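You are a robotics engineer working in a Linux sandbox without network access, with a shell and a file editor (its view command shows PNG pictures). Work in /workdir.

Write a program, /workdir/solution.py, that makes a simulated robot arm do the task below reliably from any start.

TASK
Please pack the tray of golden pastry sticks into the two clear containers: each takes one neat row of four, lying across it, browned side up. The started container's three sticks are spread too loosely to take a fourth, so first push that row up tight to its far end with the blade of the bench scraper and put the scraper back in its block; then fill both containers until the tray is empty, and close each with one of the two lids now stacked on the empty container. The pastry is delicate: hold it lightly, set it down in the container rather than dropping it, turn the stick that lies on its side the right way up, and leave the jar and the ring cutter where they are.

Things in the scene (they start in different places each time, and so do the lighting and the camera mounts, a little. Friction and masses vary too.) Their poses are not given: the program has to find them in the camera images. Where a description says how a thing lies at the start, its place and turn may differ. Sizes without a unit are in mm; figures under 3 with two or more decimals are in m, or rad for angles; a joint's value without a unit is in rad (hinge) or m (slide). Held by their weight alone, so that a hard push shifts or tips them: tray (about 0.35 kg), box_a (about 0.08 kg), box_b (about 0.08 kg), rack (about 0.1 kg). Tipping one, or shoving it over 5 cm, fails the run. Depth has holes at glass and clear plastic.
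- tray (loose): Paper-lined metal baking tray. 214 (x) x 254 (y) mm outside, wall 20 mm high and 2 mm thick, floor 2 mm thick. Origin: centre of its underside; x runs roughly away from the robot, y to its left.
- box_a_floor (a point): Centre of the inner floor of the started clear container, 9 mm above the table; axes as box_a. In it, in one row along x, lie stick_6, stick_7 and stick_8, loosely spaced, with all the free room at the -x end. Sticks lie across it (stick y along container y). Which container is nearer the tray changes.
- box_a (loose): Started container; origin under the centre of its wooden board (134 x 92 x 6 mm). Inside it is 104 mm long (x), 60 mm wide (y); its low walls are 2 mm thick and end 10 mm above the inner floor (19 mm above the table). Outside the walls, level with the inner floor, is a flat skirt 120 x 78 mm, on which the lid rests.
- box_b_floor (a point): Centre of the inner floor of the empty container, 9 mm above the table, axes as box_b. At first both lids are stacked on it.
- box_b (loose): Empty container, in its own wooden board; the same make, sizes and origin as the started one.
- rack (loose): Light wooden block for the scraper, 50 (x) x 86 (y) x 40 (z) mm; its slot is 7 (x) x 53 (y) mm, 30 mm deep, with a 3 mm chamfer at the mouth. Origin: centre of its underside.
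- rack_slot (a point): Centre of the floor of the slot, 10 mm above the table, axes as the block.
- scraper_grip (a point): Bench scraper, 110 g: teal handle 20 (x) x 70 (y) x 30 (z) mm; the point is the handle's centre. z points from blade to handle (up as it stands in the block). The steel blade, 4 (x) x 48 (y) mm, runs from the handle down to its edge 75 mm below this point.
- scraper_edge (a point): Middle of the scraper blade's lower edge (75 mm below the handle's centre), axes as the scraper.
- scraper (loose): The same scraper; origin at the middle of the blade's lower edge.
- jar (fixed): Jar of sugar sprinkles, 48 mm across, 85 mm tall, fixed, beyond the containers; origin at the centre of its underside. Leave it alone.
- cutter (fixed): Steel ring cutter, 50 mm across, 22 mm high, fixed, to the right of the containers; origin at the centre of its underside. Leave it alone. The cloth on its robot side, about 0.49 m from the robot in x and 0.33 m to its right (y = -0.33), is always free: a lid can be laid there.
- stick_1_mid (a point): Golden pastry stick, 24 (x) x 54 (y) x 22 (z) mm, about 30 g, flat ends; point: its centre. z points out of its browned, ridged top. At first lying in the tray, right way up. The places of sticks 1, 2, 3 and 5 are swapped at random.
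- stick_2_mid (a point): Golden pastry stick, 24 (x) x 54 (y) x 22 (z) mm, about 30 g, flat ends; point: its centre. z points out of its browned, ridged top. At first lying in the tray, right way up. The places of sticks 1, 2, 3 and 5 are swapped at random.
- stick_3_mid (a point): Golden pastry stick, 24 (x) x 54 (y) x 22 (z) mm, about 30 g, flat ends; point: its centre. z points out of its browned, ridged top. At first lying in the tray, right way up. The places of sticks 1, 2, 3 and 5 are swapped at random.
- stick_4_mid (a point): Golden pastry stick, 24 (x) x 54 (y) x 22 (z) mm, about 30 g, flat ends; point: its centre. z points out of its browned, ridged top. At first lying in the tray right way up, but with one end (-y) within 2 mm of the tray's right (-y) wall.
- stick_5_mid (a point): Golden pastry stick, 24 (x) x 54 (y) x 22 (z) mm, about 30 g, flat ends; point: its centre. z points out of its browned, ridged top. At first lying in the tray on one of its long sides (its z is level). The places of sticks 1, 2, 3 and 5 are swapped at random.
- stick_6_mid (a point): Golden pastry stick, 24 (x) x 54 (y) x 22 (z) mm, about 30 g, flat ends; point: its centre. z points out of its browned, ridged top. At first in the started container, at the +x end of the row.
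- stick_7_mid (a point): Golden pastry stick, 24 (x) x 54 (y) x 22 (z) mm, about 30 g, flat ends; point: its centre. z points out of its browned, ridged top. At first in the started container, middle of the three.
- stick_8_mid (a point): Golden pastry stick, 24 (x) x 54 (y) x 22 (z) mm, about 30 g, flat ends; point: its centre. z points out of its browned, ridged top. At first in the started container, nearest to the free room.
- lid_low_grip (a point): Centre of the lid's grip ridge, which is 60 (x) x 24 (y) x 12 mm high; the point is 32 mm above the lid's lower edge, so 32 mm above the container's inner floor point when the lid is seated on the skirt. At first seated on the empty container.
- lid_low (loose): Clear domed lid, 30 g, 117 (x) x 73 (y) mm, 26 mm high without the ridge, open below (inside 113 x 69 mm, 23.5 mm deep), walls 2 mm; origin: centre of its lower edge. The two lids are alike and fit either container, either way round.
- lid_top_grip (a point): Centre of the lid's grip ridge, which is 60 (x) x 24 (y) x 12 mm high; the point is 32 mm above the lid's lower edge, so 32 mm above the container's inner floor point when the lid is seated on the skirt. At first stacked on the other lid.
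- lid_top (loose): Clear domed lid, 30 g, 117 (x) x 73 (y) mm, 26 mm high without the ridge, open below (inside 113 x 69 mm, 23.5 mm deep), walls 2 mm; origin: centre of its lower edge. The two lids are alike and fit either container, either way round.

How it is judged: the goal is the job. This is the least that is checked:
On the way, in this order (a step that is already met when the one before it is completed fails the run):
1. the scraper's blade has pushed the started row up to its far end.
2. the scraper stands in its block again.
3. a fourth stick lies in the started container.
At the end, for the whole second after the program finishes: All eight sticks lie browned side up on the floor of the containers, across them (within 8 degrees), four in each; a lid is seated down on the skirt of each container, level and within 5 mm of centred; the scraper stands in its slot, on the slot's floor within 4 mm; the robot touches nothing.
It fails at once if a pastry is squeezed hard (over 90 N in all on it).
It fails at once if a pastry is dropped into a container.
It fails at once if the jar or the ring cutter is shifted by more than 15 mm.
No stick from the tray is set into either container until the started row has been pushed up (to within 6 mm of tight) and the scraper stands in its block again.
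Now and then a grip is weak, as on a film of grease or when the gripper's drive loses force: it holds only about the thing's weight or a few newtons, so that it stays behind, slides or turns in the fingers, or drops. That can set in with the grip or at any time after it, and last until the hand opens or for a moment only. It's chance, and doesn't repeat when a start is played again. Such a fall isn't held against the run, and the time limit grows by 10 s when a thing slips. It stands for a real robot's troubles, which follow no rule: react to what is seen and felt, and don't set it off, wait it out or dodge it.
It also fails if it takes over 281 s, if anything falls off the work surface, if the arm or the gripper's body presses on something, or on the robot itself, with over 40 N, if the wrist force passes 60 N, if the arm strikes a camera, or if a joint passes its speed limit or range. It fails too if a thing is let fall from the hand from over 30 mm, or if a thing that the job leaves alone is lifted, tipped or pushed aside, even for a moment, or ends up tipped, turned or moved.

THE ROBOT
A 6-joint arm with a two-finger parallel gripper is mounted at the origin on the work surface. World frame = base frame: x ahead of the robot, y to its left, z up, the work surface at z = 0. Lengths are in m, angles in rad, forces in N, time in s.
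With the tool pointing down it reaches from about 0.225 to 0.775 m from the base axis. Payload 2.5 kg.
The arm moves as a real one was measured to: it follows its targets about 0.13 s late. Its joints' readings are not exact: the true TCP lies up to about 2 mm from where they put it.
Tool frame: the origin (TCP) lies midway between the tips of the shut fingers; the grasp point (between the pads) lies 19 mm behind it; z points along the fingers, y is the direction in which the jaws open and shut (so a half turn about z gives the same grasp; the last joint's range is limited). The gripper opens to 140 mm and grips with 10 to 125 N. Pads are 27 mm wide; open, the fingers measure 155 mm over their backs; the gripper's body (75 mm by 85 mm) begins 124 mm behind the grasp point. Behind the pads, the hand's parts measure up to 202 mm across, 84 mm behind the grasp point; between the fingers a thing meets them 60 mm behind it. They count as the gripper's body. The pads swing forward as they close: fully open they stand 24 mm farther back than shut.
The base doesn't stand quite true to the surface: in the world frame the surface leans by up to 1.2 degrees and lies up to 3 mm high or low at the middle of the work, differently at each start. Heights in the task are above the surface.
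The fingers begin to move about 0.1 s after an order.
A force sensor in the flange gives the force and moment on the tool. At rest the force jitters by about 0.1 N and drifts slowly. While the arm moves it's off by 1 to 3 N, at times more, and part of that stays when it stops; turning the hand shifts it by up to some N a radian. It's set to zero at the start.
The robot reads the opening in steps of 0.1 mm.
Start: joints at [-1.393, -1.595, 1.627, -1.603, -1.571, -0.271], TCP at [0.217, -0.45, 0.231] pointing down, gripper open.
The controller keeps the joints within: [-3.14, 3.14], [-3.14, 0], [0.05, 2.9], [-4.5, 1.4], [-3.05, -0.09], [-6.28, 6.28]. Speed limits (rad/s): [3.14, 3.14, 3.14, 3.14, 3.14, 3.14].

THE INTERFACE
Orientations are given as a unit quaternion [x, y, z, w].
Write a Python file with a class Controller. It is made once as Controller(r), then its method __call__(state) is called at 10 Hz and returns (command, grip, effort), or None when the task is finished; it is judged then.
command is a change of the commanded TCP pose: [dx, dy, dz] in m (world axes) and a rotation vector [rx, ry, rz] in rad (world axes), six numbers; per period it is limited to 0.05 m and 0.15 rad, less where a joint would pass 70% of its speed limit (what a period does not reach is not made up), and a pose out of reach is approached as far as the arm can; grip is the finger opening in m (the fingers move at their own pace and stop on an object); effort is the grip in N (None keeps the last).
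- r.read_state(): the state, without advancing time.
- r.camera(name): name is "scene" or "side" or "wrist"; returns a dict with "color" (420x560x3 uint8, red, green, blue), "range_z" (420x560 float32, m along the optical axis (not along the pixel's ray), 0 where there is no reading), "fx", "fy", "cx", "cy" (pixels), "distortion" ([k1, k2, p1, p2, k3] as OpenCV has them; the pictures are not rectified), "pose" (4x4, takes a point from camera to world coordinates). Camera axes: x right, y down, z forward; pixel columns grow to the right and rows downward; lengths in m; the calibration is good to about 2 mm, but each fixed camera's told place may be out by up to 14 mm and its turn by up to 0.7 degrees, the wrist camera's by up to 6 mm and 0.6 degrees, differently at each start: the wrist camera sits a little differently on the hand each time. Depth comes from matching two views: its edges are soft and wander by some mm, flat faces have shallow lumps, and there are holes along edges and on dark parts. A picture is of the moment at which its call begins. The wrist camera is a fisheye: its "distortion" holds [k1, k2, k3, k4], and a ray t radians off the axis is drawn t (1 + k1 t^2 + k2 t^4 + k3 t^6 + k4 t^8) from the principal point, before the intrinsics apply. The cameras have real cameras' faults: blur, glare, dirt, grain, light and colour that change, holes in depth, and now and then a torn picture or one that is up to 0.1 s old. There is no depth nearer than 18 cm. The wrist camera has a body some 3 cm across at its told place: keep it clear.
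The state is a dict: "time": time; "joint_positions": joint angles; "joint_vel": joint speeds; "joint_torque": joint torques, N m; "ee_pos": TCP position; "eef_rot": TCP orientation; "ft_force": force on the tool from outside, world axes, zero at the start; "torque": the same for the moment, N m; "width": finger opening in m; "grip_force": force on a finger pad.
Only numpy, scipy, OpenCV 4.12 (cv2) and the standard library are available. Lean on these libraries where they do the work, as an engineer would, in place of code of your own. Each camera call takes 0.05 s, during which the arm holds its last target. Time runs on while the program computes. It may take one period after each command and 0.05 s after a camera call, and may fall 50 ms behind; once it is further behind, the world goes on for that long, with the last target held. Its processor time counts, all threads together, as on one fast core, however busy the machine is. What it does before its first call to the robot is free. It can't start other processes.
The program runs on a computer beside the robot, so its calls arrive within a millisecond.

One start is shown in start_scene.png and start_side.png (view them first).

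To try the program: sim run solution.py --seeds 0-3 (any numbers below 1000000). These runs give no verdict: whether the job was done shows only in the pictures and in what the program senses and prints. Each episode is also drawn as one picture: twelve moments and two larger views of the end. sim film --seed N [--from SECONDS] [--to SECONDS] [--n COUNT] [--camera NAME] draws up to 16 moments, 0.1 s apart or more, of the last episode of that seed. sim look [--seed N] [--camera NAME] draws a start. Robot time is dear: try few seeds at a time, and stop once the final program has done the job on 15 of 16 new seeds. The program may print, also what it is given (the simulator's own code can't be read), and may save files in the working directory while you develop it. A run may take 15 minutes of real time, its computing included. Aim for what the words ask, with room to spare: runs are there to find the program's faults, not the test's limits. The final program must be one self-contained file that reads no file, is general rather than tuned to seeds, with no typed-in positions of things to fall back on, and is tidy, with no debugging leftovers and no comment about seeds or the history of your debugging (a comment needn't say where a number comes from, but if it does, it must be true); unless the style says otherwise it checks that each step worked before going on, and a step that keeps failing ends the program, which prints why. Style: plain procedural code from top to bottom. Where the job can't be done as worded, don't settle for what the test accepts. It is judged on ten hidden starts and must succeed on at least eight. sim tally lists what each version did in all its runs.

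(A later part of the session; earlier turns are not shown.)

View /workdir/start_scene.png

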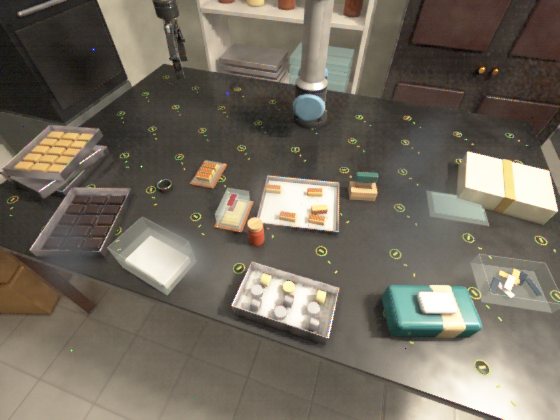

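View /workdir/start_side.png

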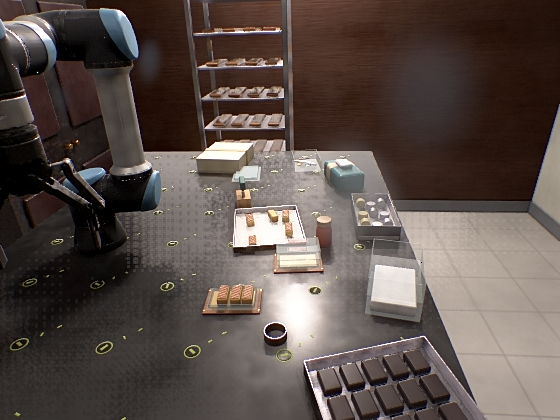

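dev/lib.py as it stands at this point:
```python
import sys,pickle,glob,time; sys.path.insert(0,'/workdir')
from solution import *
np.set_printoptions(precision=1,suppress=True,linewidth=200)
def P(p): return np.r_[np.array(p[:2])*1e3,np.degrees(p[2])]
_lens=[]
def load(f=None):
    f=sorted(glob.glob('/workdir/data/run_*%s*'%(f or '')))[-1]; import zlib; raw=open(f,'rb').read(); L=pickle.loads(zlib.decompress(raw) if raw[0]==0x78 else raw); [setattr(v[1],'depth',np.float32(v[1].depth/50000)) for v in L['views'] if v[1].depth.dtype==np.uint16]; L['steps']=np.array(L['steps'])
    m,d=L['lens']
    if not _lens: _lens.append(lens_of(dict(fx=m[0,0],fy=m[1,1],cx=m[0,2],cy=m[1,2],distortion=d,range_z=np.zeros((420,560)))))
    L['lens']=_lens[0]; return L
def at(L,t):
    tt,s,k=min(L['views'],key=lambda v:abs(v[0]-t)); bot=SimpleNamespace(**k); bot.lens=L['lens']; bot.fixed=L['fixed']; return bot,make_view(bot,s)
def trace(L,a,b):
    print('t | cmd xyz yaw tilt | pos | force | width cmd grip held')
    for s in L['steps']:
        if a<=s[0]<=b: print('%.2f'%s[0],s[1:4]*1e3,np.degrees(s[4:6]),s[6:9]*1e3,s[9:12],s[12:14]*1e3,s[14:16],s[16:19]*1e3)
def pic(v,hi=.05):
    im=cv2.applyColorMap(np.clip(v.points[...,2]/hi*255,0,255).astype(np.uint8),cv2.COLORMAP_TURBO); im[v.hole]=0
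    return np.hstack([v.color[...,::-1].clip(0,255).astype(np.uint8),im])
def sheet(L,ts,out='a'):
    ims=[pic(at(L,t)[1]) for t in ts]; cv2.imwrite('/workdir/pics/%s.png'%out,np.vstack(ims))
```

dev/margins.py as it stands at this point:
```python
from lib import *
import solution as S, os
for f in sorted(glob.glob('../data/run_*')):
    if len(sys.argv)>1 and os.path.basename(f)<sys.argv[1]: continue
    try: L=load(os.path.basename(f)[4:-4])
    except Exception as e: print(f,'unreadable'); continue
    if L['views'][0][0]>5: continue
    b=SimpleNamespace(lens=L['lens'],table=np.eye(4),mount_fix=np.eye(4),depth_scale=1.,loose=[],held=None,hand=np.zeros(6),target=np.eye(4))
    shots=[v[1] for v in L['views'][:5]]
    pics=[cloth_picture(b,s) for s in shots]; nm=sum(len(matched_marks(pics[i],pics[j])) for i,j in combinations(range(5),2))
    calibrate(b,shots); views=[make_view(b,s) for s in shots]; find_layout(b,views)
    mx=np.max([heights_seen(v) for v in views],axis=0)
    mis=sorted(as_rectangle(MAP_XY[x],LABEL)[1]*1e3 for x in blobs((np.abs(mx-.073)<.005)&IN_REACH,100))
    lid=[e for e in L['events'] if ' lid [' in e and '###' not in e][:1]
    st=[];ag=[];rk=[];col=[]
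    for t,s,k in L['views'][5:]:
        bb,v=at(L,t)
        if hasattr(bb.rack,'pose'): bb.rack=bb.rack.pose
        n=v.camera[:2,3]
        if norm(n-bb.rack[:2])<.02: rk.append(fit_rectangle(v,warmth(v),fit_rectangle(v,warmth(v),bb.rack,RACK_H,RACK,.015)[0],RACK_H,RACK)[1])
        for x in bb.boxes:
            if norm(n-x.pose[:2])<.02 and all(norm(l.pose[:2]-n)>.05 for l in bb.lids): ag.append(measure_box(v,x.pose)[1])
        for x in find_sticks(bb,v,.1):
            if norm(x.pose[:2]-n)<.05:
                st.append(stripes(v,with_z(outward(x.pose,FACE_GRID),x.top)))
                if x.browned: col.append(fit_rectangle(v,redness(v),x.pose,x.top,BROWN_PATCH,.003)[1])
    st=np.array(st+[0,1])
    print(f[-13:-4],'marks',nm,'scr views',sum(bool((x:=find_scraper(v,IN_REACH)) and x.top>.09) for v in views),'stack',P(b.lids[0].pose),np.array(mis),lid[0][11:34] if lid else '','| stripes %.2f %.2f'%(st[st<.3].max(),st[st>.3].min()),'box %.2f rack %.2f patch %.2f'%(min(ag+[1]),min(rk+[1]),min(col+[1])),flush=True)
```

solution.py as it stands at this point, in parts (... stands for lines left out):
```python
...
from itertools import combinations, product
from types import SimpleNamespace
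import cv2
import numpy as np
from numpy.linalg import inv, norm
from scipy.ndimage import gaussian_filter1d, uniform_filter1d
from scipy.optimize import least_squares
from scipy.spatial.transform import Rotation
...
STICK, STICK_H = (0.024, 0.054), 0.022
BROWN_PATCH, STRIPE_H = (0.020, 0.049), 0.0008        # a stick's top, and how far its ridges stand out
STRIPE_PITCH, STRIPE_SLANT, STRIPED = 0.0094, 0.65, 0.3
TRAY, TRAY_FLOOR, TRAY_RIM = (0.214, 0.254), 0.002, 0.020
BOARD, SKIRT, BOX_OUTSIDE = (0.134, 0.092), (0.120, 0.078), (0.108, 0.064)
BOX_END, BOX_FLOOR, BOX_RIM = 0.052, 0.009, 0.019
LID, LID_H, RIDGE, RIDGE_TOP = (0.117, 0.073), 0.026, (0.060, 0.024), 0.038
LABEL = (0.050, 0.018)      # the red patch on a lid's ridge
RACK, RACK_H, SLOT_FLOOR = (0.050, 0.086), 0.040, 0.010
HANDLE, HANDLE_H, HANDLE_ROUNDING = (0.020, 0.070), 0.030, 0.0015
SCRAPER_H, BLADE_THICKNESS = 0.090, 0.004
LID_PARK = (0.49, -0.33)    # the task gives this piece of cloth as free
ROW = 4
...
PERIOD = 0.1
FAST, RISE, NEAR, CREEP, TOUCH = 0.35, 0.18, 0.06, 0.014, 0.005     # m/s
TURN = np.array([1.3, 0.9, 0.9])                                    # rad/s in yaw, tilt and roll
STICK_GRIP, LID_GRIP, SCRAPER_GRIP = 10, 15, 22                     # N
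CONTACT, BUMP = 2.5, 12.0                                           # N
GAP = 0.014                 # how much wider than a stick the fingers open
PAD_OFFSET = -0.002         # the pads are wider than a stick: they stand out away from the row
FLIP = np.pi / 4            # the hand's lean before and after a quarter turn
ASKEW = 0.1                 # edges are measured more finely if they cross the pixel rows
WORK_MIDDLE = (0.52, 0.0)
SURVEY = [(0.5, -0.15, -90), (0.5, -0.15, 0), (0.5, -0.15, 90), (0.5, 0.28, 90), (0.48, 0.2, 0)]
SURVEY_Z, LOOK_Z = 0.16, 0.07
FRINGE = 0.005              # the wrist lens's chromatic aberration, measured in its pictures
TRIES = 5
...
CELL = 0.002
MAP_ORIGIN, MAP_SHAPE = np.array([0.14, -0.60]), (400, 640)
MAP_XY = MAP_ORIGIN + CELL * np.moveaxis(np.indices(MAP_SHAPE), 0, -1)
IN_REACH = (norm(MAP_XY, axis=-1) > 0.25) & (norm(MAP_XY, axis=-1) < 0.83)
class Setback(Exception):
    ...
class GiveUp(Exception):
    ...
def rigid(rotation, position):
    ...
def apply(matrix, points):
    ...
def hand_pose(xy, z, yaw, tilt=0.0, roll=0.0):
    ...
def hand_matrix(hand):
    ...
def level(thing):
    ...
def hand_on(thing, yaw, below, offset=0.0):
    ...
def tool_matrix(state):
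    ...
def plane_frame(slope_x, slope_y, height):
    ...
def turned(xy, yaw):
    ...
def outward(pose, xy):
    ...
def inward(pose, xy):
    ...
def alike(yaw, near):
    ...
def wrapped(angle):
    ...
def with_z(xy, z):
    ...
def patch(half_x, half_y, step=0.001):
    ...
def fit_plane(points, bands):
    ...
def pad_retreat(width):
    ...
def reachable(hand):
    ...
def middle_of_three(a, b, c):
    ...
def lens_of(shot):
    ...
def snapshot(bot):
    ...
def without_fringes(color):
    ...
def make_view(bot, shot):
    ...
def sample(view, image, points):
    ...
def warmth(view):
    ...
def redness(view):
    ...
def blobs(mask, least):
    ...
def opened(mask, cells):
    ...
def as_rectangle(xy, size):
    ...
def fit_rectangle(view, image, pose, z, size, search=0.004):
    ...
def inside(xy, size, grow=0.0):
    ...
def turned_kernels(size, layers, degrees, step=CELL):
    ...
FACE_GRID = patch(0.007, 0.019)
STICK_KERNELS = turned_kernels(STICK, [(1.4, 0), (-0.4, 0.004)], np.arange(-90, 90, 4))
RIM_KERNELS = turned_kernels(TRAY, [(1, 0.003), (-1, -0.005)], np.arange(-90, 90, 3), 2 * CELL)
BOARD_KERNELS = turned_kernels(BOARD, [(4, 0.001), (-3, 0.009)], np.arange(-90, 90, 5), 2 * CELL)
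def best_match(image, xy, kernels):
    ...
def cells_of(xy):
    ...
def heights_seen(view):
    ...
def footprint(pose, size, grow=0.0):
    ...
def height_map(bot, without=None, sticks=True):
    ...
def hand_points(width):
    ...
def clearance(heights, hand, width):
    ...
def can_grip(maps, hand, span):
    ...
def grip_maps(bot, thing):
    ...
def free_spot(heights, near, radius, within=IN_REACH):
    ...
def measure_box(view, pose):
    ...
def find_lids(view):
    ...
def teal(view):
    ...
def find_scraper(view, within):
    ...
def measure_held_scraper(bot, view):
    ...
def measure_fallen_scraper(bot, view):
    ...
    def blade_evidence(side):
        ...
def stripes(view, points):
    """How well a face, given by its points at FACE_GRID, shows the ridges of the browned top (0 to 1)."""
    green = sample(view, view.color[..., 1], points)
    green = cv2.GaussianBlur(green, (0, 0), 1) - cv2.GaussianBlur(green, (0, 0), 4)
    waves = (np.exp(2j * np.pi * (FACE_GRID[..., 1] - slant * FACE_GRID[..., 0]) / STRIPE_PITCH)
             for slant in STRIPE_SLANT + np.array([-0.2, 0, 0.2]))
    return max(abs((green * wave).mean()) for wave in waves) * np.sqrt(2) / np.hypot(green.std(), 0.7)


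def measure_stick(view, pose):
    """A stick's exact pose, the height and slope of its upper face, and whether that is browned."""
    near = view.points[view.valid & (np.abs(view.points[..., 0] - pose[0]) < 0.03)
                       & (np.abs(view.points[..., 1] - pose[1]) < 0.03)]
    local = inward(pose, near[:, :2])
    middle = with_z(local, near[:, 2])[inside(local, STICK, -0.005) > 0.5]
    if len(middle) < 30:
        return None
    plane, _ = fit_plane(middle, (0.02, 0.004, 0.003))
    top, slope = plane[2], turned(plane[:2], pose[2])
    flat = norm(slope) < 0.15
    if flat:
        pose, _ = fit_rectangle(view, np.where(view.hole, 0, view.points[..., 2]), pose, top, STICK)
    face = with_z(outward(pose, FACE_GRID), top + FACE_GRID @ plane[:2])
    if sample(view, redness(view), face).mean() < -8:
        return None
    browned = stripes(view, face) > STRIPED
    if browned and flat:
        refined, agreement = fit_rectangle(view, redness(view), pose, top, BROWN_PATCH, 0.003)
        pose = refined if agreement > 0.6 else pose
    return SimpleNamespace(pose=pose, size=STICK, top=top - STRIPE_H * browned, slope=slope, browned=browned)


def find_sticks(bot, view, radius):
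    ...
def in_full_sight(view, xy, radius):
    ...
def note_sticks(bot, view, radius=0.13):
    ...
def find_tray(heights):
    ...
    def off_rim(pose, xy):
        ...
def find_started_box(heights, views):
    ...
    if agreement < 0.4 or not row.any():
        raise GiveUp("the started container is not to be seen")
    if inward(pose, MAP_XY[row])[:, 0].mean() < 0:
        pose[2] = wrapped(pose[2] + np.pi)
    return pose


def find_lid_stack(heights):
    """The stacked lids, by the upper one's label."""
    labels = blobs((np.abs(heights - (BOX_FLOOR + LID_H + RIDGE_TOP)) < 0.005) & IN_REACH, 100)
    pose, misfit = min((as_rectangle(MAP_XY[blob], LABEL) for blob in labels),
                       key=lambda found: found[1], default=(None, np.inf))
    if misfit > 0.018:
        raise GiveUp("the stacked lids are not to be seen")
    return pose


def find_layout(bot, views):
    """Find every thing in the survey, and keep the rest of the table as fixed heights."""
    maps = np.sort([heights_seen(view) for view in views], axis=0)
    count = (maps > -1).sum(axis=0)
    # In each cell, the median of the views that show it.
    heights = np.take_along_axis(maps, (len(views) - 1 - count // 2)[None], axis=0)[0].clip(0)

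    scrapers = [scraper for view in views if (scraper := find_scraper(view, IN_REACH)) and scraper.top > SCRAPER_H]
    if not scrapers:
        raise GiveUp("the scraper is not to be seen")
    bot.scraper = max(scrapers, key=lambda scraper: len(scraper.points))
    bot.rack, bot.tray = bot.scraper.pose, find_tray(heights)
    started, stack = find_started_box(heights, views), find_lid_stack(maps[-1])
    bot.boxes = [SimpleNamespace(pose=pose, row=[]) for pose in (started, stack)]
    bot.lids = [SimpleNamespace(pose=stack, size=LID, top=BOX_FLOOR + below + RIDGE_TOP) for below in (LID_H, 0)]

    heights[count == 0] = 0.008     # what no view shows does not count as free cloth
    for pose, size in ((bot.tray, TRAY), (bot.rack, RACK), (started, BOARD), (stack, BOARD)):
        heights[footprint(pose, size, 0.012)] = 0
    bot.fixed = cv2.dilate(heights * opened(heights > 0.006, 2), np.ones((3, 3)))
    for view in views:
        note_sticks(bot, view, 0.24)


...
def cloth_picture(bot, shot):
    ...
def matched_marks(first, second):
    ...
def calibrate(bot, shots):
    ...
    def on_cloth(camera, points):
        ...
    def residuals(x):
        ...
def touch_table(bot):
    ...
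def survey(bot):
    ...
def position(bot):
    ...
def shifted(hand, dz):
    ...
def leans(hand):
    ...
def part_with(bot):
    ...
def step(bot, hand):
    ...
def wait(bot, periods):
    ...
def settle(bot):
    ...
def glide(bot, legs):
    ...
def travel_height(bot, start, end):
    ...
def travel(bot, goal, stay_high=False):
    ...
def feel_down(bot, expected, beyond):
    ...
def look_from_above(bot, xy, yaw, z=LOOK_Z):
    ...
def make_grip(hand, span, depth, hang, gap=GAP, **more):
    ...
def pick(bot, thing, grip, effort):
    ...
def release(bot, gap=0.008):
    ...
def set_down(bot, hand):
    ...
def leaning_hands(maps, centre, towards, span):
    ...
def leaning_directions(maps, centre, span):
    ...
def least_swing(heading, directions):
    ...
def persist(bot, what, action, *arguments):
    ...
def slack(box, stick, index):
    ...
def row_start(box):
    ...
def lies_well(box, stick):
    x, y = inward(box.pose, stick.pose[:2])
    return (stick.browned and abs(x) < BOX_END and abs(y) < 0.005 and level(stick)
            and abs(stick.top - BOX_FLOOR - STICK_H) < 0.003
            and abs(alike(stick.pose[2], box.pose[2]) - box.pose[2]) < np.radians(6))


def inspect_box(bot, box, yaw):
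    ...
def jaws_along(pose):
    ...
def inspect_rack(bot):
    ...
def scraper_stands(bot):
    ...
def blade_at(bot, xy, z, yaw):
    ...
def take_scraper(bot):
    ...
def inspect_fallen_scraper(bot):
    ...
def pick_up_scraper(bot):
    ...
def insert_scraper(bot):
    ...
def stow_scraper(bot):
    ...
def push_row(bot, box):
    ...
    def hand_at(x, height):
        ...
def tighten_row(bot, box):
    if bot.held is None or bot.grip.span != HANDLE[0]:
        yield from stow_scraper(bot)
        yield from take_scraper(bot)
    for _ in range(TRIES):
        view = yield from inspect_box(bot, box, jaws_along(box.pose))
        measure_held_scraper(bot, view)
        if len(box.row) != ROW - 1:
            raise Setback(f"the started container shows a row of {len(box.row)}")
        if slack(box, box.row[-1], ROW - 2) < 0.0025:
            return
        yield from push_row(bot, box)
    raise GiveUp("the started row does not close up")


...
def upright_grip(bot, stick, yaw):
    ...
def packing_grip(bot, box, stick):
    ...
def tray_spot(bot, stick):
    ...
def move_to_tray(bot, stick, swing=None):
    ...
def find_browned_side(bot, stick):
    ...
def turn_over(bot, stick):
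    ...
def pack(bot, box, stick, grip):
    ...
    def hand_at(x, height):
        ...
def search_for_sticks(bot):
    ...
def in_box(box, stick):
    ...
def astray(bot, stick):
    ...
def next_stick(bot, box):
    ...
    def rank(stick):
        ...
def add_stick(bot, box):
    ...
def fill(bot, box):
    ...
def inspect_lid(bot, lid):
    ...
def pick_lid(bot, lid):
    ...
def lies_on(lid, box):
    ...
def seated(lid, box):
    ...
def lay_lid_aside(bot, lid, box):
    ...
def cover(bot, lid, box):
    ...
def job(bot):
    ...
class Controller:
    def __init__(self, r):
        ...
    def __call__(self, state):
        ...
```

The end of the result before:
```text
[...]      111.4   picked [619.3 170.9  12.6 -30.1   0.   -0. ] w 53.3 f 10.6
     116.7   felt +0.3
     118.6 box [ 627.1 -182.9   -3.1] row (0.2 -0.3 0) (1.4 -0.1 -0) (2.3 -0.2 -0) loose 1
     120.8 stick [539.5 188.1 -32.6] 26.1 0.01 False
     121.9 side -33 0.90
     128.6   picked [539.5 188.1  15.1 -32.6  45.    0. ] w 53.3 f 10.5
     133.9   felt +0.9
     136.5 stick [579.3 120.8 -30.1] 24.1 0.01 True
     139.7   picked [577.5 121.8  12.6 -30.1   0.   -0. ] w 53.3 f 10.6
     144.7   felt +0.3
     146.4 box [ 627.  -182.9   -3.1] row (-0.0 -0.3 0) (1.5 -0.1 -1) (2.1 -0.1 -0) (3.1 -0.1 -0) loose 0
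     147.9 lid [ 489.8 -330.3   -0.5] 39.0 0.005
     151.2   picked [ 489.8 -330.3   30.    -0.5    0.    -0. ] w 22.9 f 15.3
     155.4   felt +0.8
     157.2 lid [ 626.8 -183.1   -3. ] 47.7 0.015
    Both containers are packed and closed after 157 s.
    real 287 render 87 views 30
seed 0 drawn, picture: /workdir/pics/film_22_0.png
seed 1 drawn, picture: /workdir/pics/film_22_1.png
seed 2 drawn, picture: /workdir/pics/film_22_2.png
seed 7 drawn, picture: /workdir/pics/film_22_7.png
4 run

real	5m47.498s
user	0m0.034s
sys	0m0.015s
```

```bash
cd /workdir/dev; cat > rowpic.py <<'E'
from lib import *
rows=[]
for f,ts in [('26313341',(27.7,35.1,60.3,161.7)),('26318269',(45.7,57.8,106,146.4))]:
  L=load(f); ims=[]
  for t in ts:
    b,v=at(L,t); box=min(b.boxes,key=lambda x:norm(x.pose[:2]-v.camera[:2,3])); box.row=[]; pose,_=measure_box(v,box.pose)
    g=with_z(outward(pose,patch(.06,.04,.0002)),.0318)
    im=sample(v,v.color,g)[...,::-1].clip(0,255).astype(np.uint8).copy()
    r=cv2.applyColorMap(np.uint8(np.clip(sample(v,np.where(v.hole,0,v.points[...,2]),g)/.035,0,1)*255),cv2.COLORMAP_TURBO)
    for s in find_sticks(b,v,.1):
        c=inward(pose,outward(s.pose,np.array([(1,1),(1,-1),(-1,-1),(-1,1)])*[.012,.027])); c=np.int32((c+[.06,.04])[:,::-1]/.0002)
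        for x in (im,r): cv2.polylines(x,[c],True,(0,255,0),1)
    ims.append(np.vstack([im,r]) if f=='26313341' else im)
  rows.append(np.hstack(ims))
cv2.imwrite('../pics/a.png',np.vstack(rows))
E
python3 rowpic.py
```

View /workdir/pics/a.png

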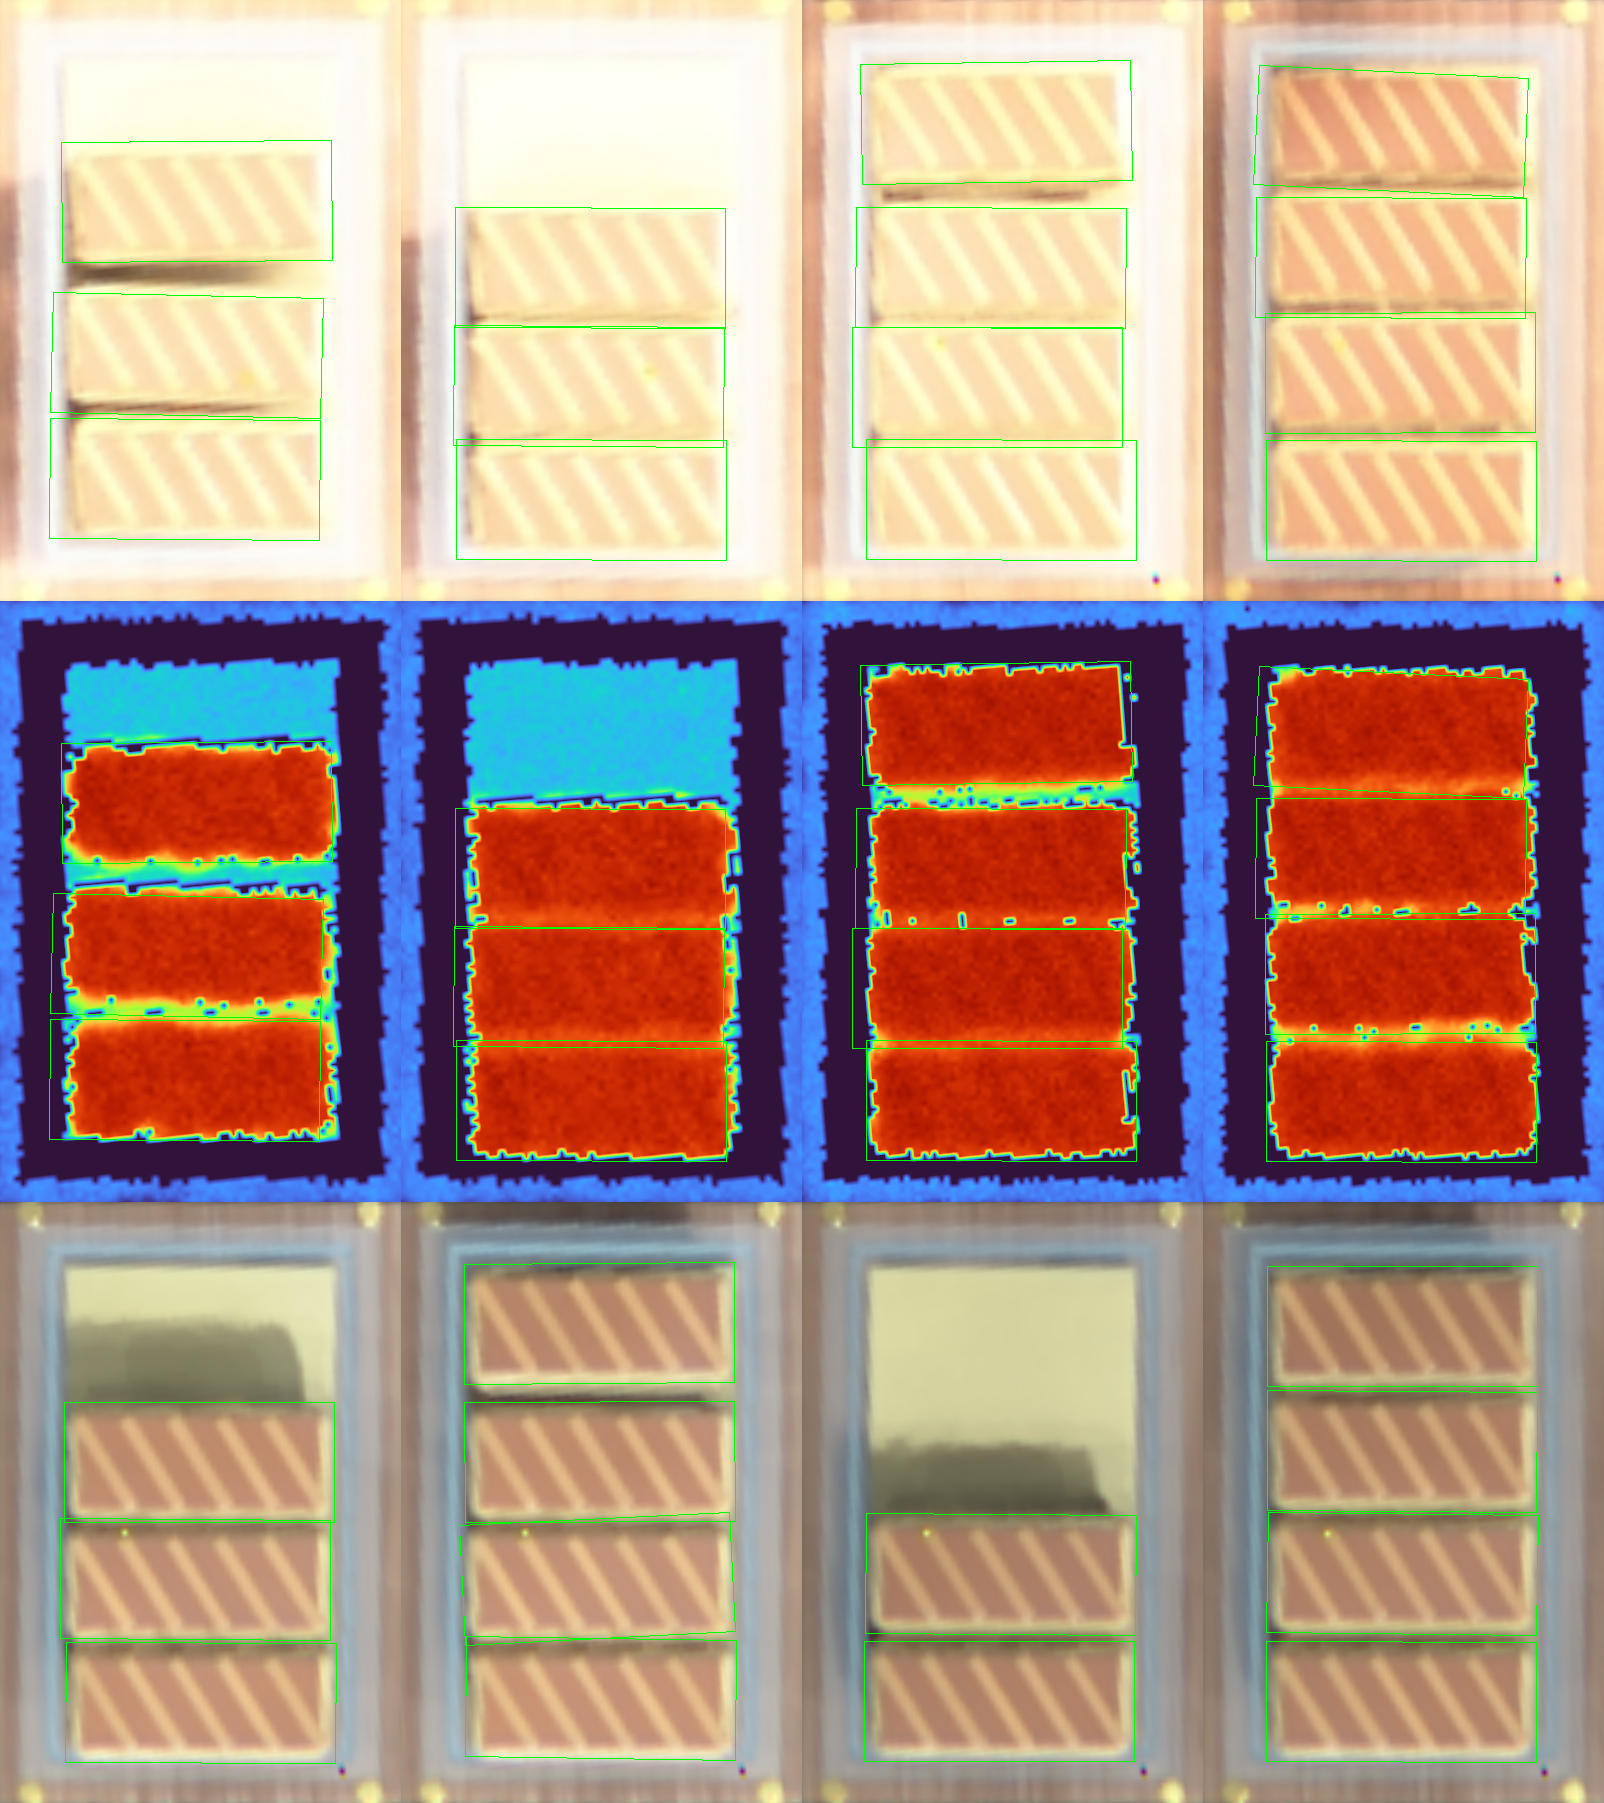

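```bash
cd /workdir/dev; cat > cues.py <<'E'
from lib import *
import solution as S, os
from multiprocessing import Pool
def one(f):
    out=[]
    try: L=load(os.path.basename(f)[4:-4])
    except Exception as e: return out
    orig=S.fit_rectangle
    for t,s,k in L['views'][5:]:
        bb,v=at(L,t)
        if hasattr(bb.rack,'pose'): bb.rack=bb.rack.pose
        n=v.camera[:2,3]
        S.fit_rectangle=lambda v,im,p,z,size,search=.004:(p,0) if size==BROWN_PATCH else orig(v,im,p,z,size,search)
        X=S.find_sticks(bb,v,.1); S.fit_rectangle=orig
        for x in X:
            if norm(x.pose[:2]-n)>.05 or not x.browned: continue
            c,a=orig(v,redness(v),x.pose,x.top+.0008,BROWN_PATCH,.003)
            red=sample(v,v.color[...,0],with_z(outward(x.pose,FACE_GRID),x.top)).mean()
            inb=x.top>.028; last=inb and all(y.pose[0]>=x.pose[0] for y in X if y.top>.028 and norm(y.pose[:2]-n)<.05)
            if not inb and norm(x.pose[:2]-n)>.012: continue
            out.append([inb+last,*inward(x.pose,c[:2])*1e3,np.degrees(c[2]-x.pose[2]),a,red])
    return out
A=np.array(sum(Pool(4).map(one,sorted(glob.glob('../data/run_*'))),[]))
np.set_printoptions(precision=2)
for k,name in enumerate(['tray','row inner','row last']):
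    for lab,m in (('normal',A[:,5]<240),('clipped',A[:,5]>=240)):
        B=A[(A[:,0]==k)&m]
        if len(B): print(name,lab,len(B),'mean',B[:,1:4].mean(0),'sd',B[:,1:4].std(0),'max',abs(B[:,1:4]).max(0),'agree',np.percentile(B[:,4],[0,10,50]))
E
OPENBLAS_NUM_THREADS=1 python3 cues.py
```

```text
tray normal 41 mean [ 0.23 -0.06  0.04] sd [0.31 0.45 0.78] max [0.9  1.19 1.8 ] agree [0.78 0.78 0.94]
tray clipped 2 mean [ 0.26 -0.39 -0.78] sd [0.27 0.19 0.25] max [0.53 0.58 1.04] agree [0.78 0.8  0.89]
row inner normal 176 mean [ 0.24  0.05 -0.03] sd [0.81 0.35 1.16] max [2.14 2.11 4.45] agree [0.67 0.89 1.  ]
row inner clipped 43 mean [ 0.56 -0.62 -0.45] sd [0.88 1.26 1.08] max [2.57 3.75 3.56] agree [0.56 0.67 0.83]
```

```bash
cd /workdir/dev; sed -i 's/\[inb+last,/[int(inb)+int(last),/; s/,a,red\])/,a,red,np.degrees(x.pose[2]-min(bb.boxes,key=lambda q:norm(q.pose[:2]-n)).pose[2])])/' cues.py; echo "print('depth-only yaw in rows',np.percentile(abs(A[A[:,0]>0,6]),[50,90,99,100]))" >> cues.py; OPENBLAS_NUM_THREADS=1 python3 cues.py
```

```text
tray normal 41 mean [ 0.23 -0.06  0.04] sd [0.31 0.45 0.78] max [0.9  1.19 1.8 ] agree [0.78 0.78 0.94]
tray clipped 2 mean [ 0.26 -0.39 -0.78] sd [0.27 0.19 0.25] max [0.53 0.58 1.04] agree [0.78 0.8  0.89]
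row inner normal 117 mean [ 0.47  0.06 -0.01] sd [0.79 0.38 1.32] max [2.14 2.11 4.45] agree [0.67 0.89 1.  ]
row inner clipped 25 mean [ 0.63 -0.67 -0.45] sd [0.97 1.39 1.07] max [2.57 3.75 3.56] agree [0.56 0.63 0.83]
row last normal 59 mean [-0.22  0.01 -0.06] sd [0.66 0.29 0.73] max [1.46 0.75 2.18] agree [0.89 0.94 1.  ]
row last clipped 18 mean [ 0.45 -0.54 -0.45] sd [0.72 1.05 1.09] max [1.88 2.91 3.08] agree [0.67 0.67 0.83]
depth-only yaw in rows [ 0.52  1.8  17.34 17.73]
```

```bash
cd /workdir; python3 - <<'E'
h=open('solution.py').read()
def rep(a,b):
    global h
    assert h.count(a)>=1,a
    h=h.replace(a,b)
rep('''    if sample(view, redness(view), face).mean() < -8:
        return None
    browned = stripes(view, face) > STRIPED
    if browned and flat:
''','''    red, green, _ = sample(view, view.color, face).mean(axis=(0, 1))
    if red < green - 8:
        return None
    browned = stripes(view, face) > STRIPED
    # The brown patch has sharper edges than the depth picture, unless it is overexposed.
    if browned and flat and red < 235:
''')
rep('''    green = sample(view, view.color[..., 1], points)
    green = cv2.GaussianBlur(green, (0, 0), 1) - cv2.GaussianBlur(green, (0, 0), 4)
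''','''    shade = sample(view, view.color, points)[..., 1:].mean(axis=-1)
    shade = cv2.GaussianBlur(shade, (0, 0), 1) - cv2.GaussianBlur(shade, (0, 0), 4)
''')
rep("abs((green * wave).mean()) for wave in waves) * np.sqrt(2) / np.hypot(green.std(), 0.7)","abs((shade * wave).mean()) for wave in waves) * np.sqrt(2) / np.hypot(shade.std(), 0.7)")
a=h.index("def find_lid_stack("); b=h.index("def find_layout(")
h=h[:a]+'''def find_lid_stack(heights, views):
    """The stacked lids: a label at their height, in the midst of clear plastic."""
    roof = BOX_FLOOR + 2 * LID_H

    def clear_share(pose):
        points = with_z(outward(pose, patch(LID[0] / 2, LID[1] / 2, CELL)), roof)
        return np.median([sample(view, view.hole, points).mean() for view in views])

    labels = blobs((np.abs(heights - (roof - LID_H + RIDGE_TOP)) < 0.005) & IN_REACH, 100)
    poses = [pose for pose, misfit in (as_rectangle(MAP_XY[blob], LABEL) for blob in labels) if misfit < 0.018]
    pose = max(poses, key=clear_share, default=None)
    if pose is None or clear_share(pose) < 0.6:
        raise GiveUp("the stacked lids are not to be seen")
    return pose


'''+h[b:]
rep("find_lid_stack(maps[-1])","find_lid_stack(maps[-1], views)")
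rep("ROW - 2) < 0.0025","ROW - 2) < 0.003")
rep("np.radians(6))","np.radians(7))")
open('solution.py','w').write(h)
E
cd dev; python3 - <<'E'
s=open('margins.py').read()
s=s.replace("mis=sorted(as_rectangle(MAP_XY[x],LABEL)[1]*1e3 for x in blobs((np.abs(mx-.073)<.005)&IN_REACH,100))","""mis=[]
    for x in blobs((np.abs(mx-.073)<.005)&IN_REACH,100):
        p,m=as_rectangle(MAP_XY[x],LABEL); mis.append('%.0f:%s'%(m*1e3,''.join('%d'%min(9,10*sample(v,v.hole,with_z(outward(p,patch(.058,.036,CELL)),.061)).mean()) for v in views)))""").replace("np.array(mis)","mis")
s=s.replace("                if x.browned: col","                if x.top>.028 and min(abs(alike(x.pose[2],q.pose[2])-q.pose[2]) for q in bb.boxes)>.1: print('   askew',t,P(x.pose),x.top)\n                if x.browned: col")
open('margins.py','w').write(s)
E
OPENBLAS_NUM_THREADS=1 python3 margins.py
```

```text
_13416869 marks 60 scr views 2 stack [453. -83.   0.] ['50:00003', '4:89898'] [452.7 -82.8   0.7] 74. | stripes 0.04 0.93 box 0.98 rack 0.81 patch 0.89
_13418590 marks 48 scr views 2 stack [ 431. -143.    0.] ['42:00003', '4:88898'] [ 430.8 -143.8   -0.7]  | stripes 0.15 0.87 box 0.95 rack 0.89 patch 0.72
_13420969 marks 39 scr views 2 stack [ 610.3 -292.6    5.2] ['44:00002', '7:88908', '10:91030'] [ 609.8 -293.     5. ]  | stripes 0.08 0.84 box 0.95 rack 0.83 patch 0.78
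_13424073 marks 50 scr views 2 stack [ 466.9 -225.8   -4.8] ['32:00004', '10:88998'] [ 466.5 -224.6   -3.5]  | stripes 0.07 0.90 box 0.97 rack 0.81 patch 0.78
_31808653 marks 51 scr views 2 stack [445.4 -89.    3.4] ['44:00003', '7:89898'] [446.  -89.2   3. ] 74. | stripes 0.09 0.92 box 0.98 rack 0.86 patch 0.89
../data/run_1799226945_31809139.pkl unreadable
../data/run_1799226945_31810515.pkl unreadable
   askew 72.5583 [ 515.  -167.2   13.5] 0.03077289486288046
   askew 73.3083 [ 515.  -167.2   13.6] 0.030889523245259395
   askew 74.0583 [ 515.1 -167.4   13.8] 0.03086740491384057
   askew 74.8083 [ 514.9 -167.8   12.9] 0.030844200351358184
_31815107 marks 37 scr views 2 stack [439.  32.   0.] ['54:00003', '6:98898']  | stripes 0.00 0.91 box 0.98 rack 0.89 patch 0.56
_26313341 marks 29 scr views 2 stack [ 572.3 -161.1   -7.8] ['52:00002', '7:88898'] [ 572.  -161.6   -7.1]  | stripes 0.07 0.86 box 0.98 rack 0.72 patch 0.72
   askew 66.0417 [743.1 -38.5  72.7] 0.0847214224958982
_26315220 marks 34 scr views 2 stack [ 610. -146.    0.] ['42:00003', '6:88898', '3:41021']  | stripes 0.18 0.92 box 0.97 rack 0.92 patch 0.89
_26316642 marks 60 scr views 2 stack [ 497.2 -183.2   -4.8] ['60:00003', '6:88898'] [ 496.8 -183.2   -4.8]  | stripes 0.13 0.93 box 0.98 rack 0.89 patch 0.78
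_26318269 marks 42 scr views 2 stack [ 627.  -183.1   -2.7] ['36:00003', '6:88898', '11:91010'] [ 627.  -183.1   -2.9]  | stripes 0.06 0.93 box 0.98 rack 0.89 patch 0.67
```

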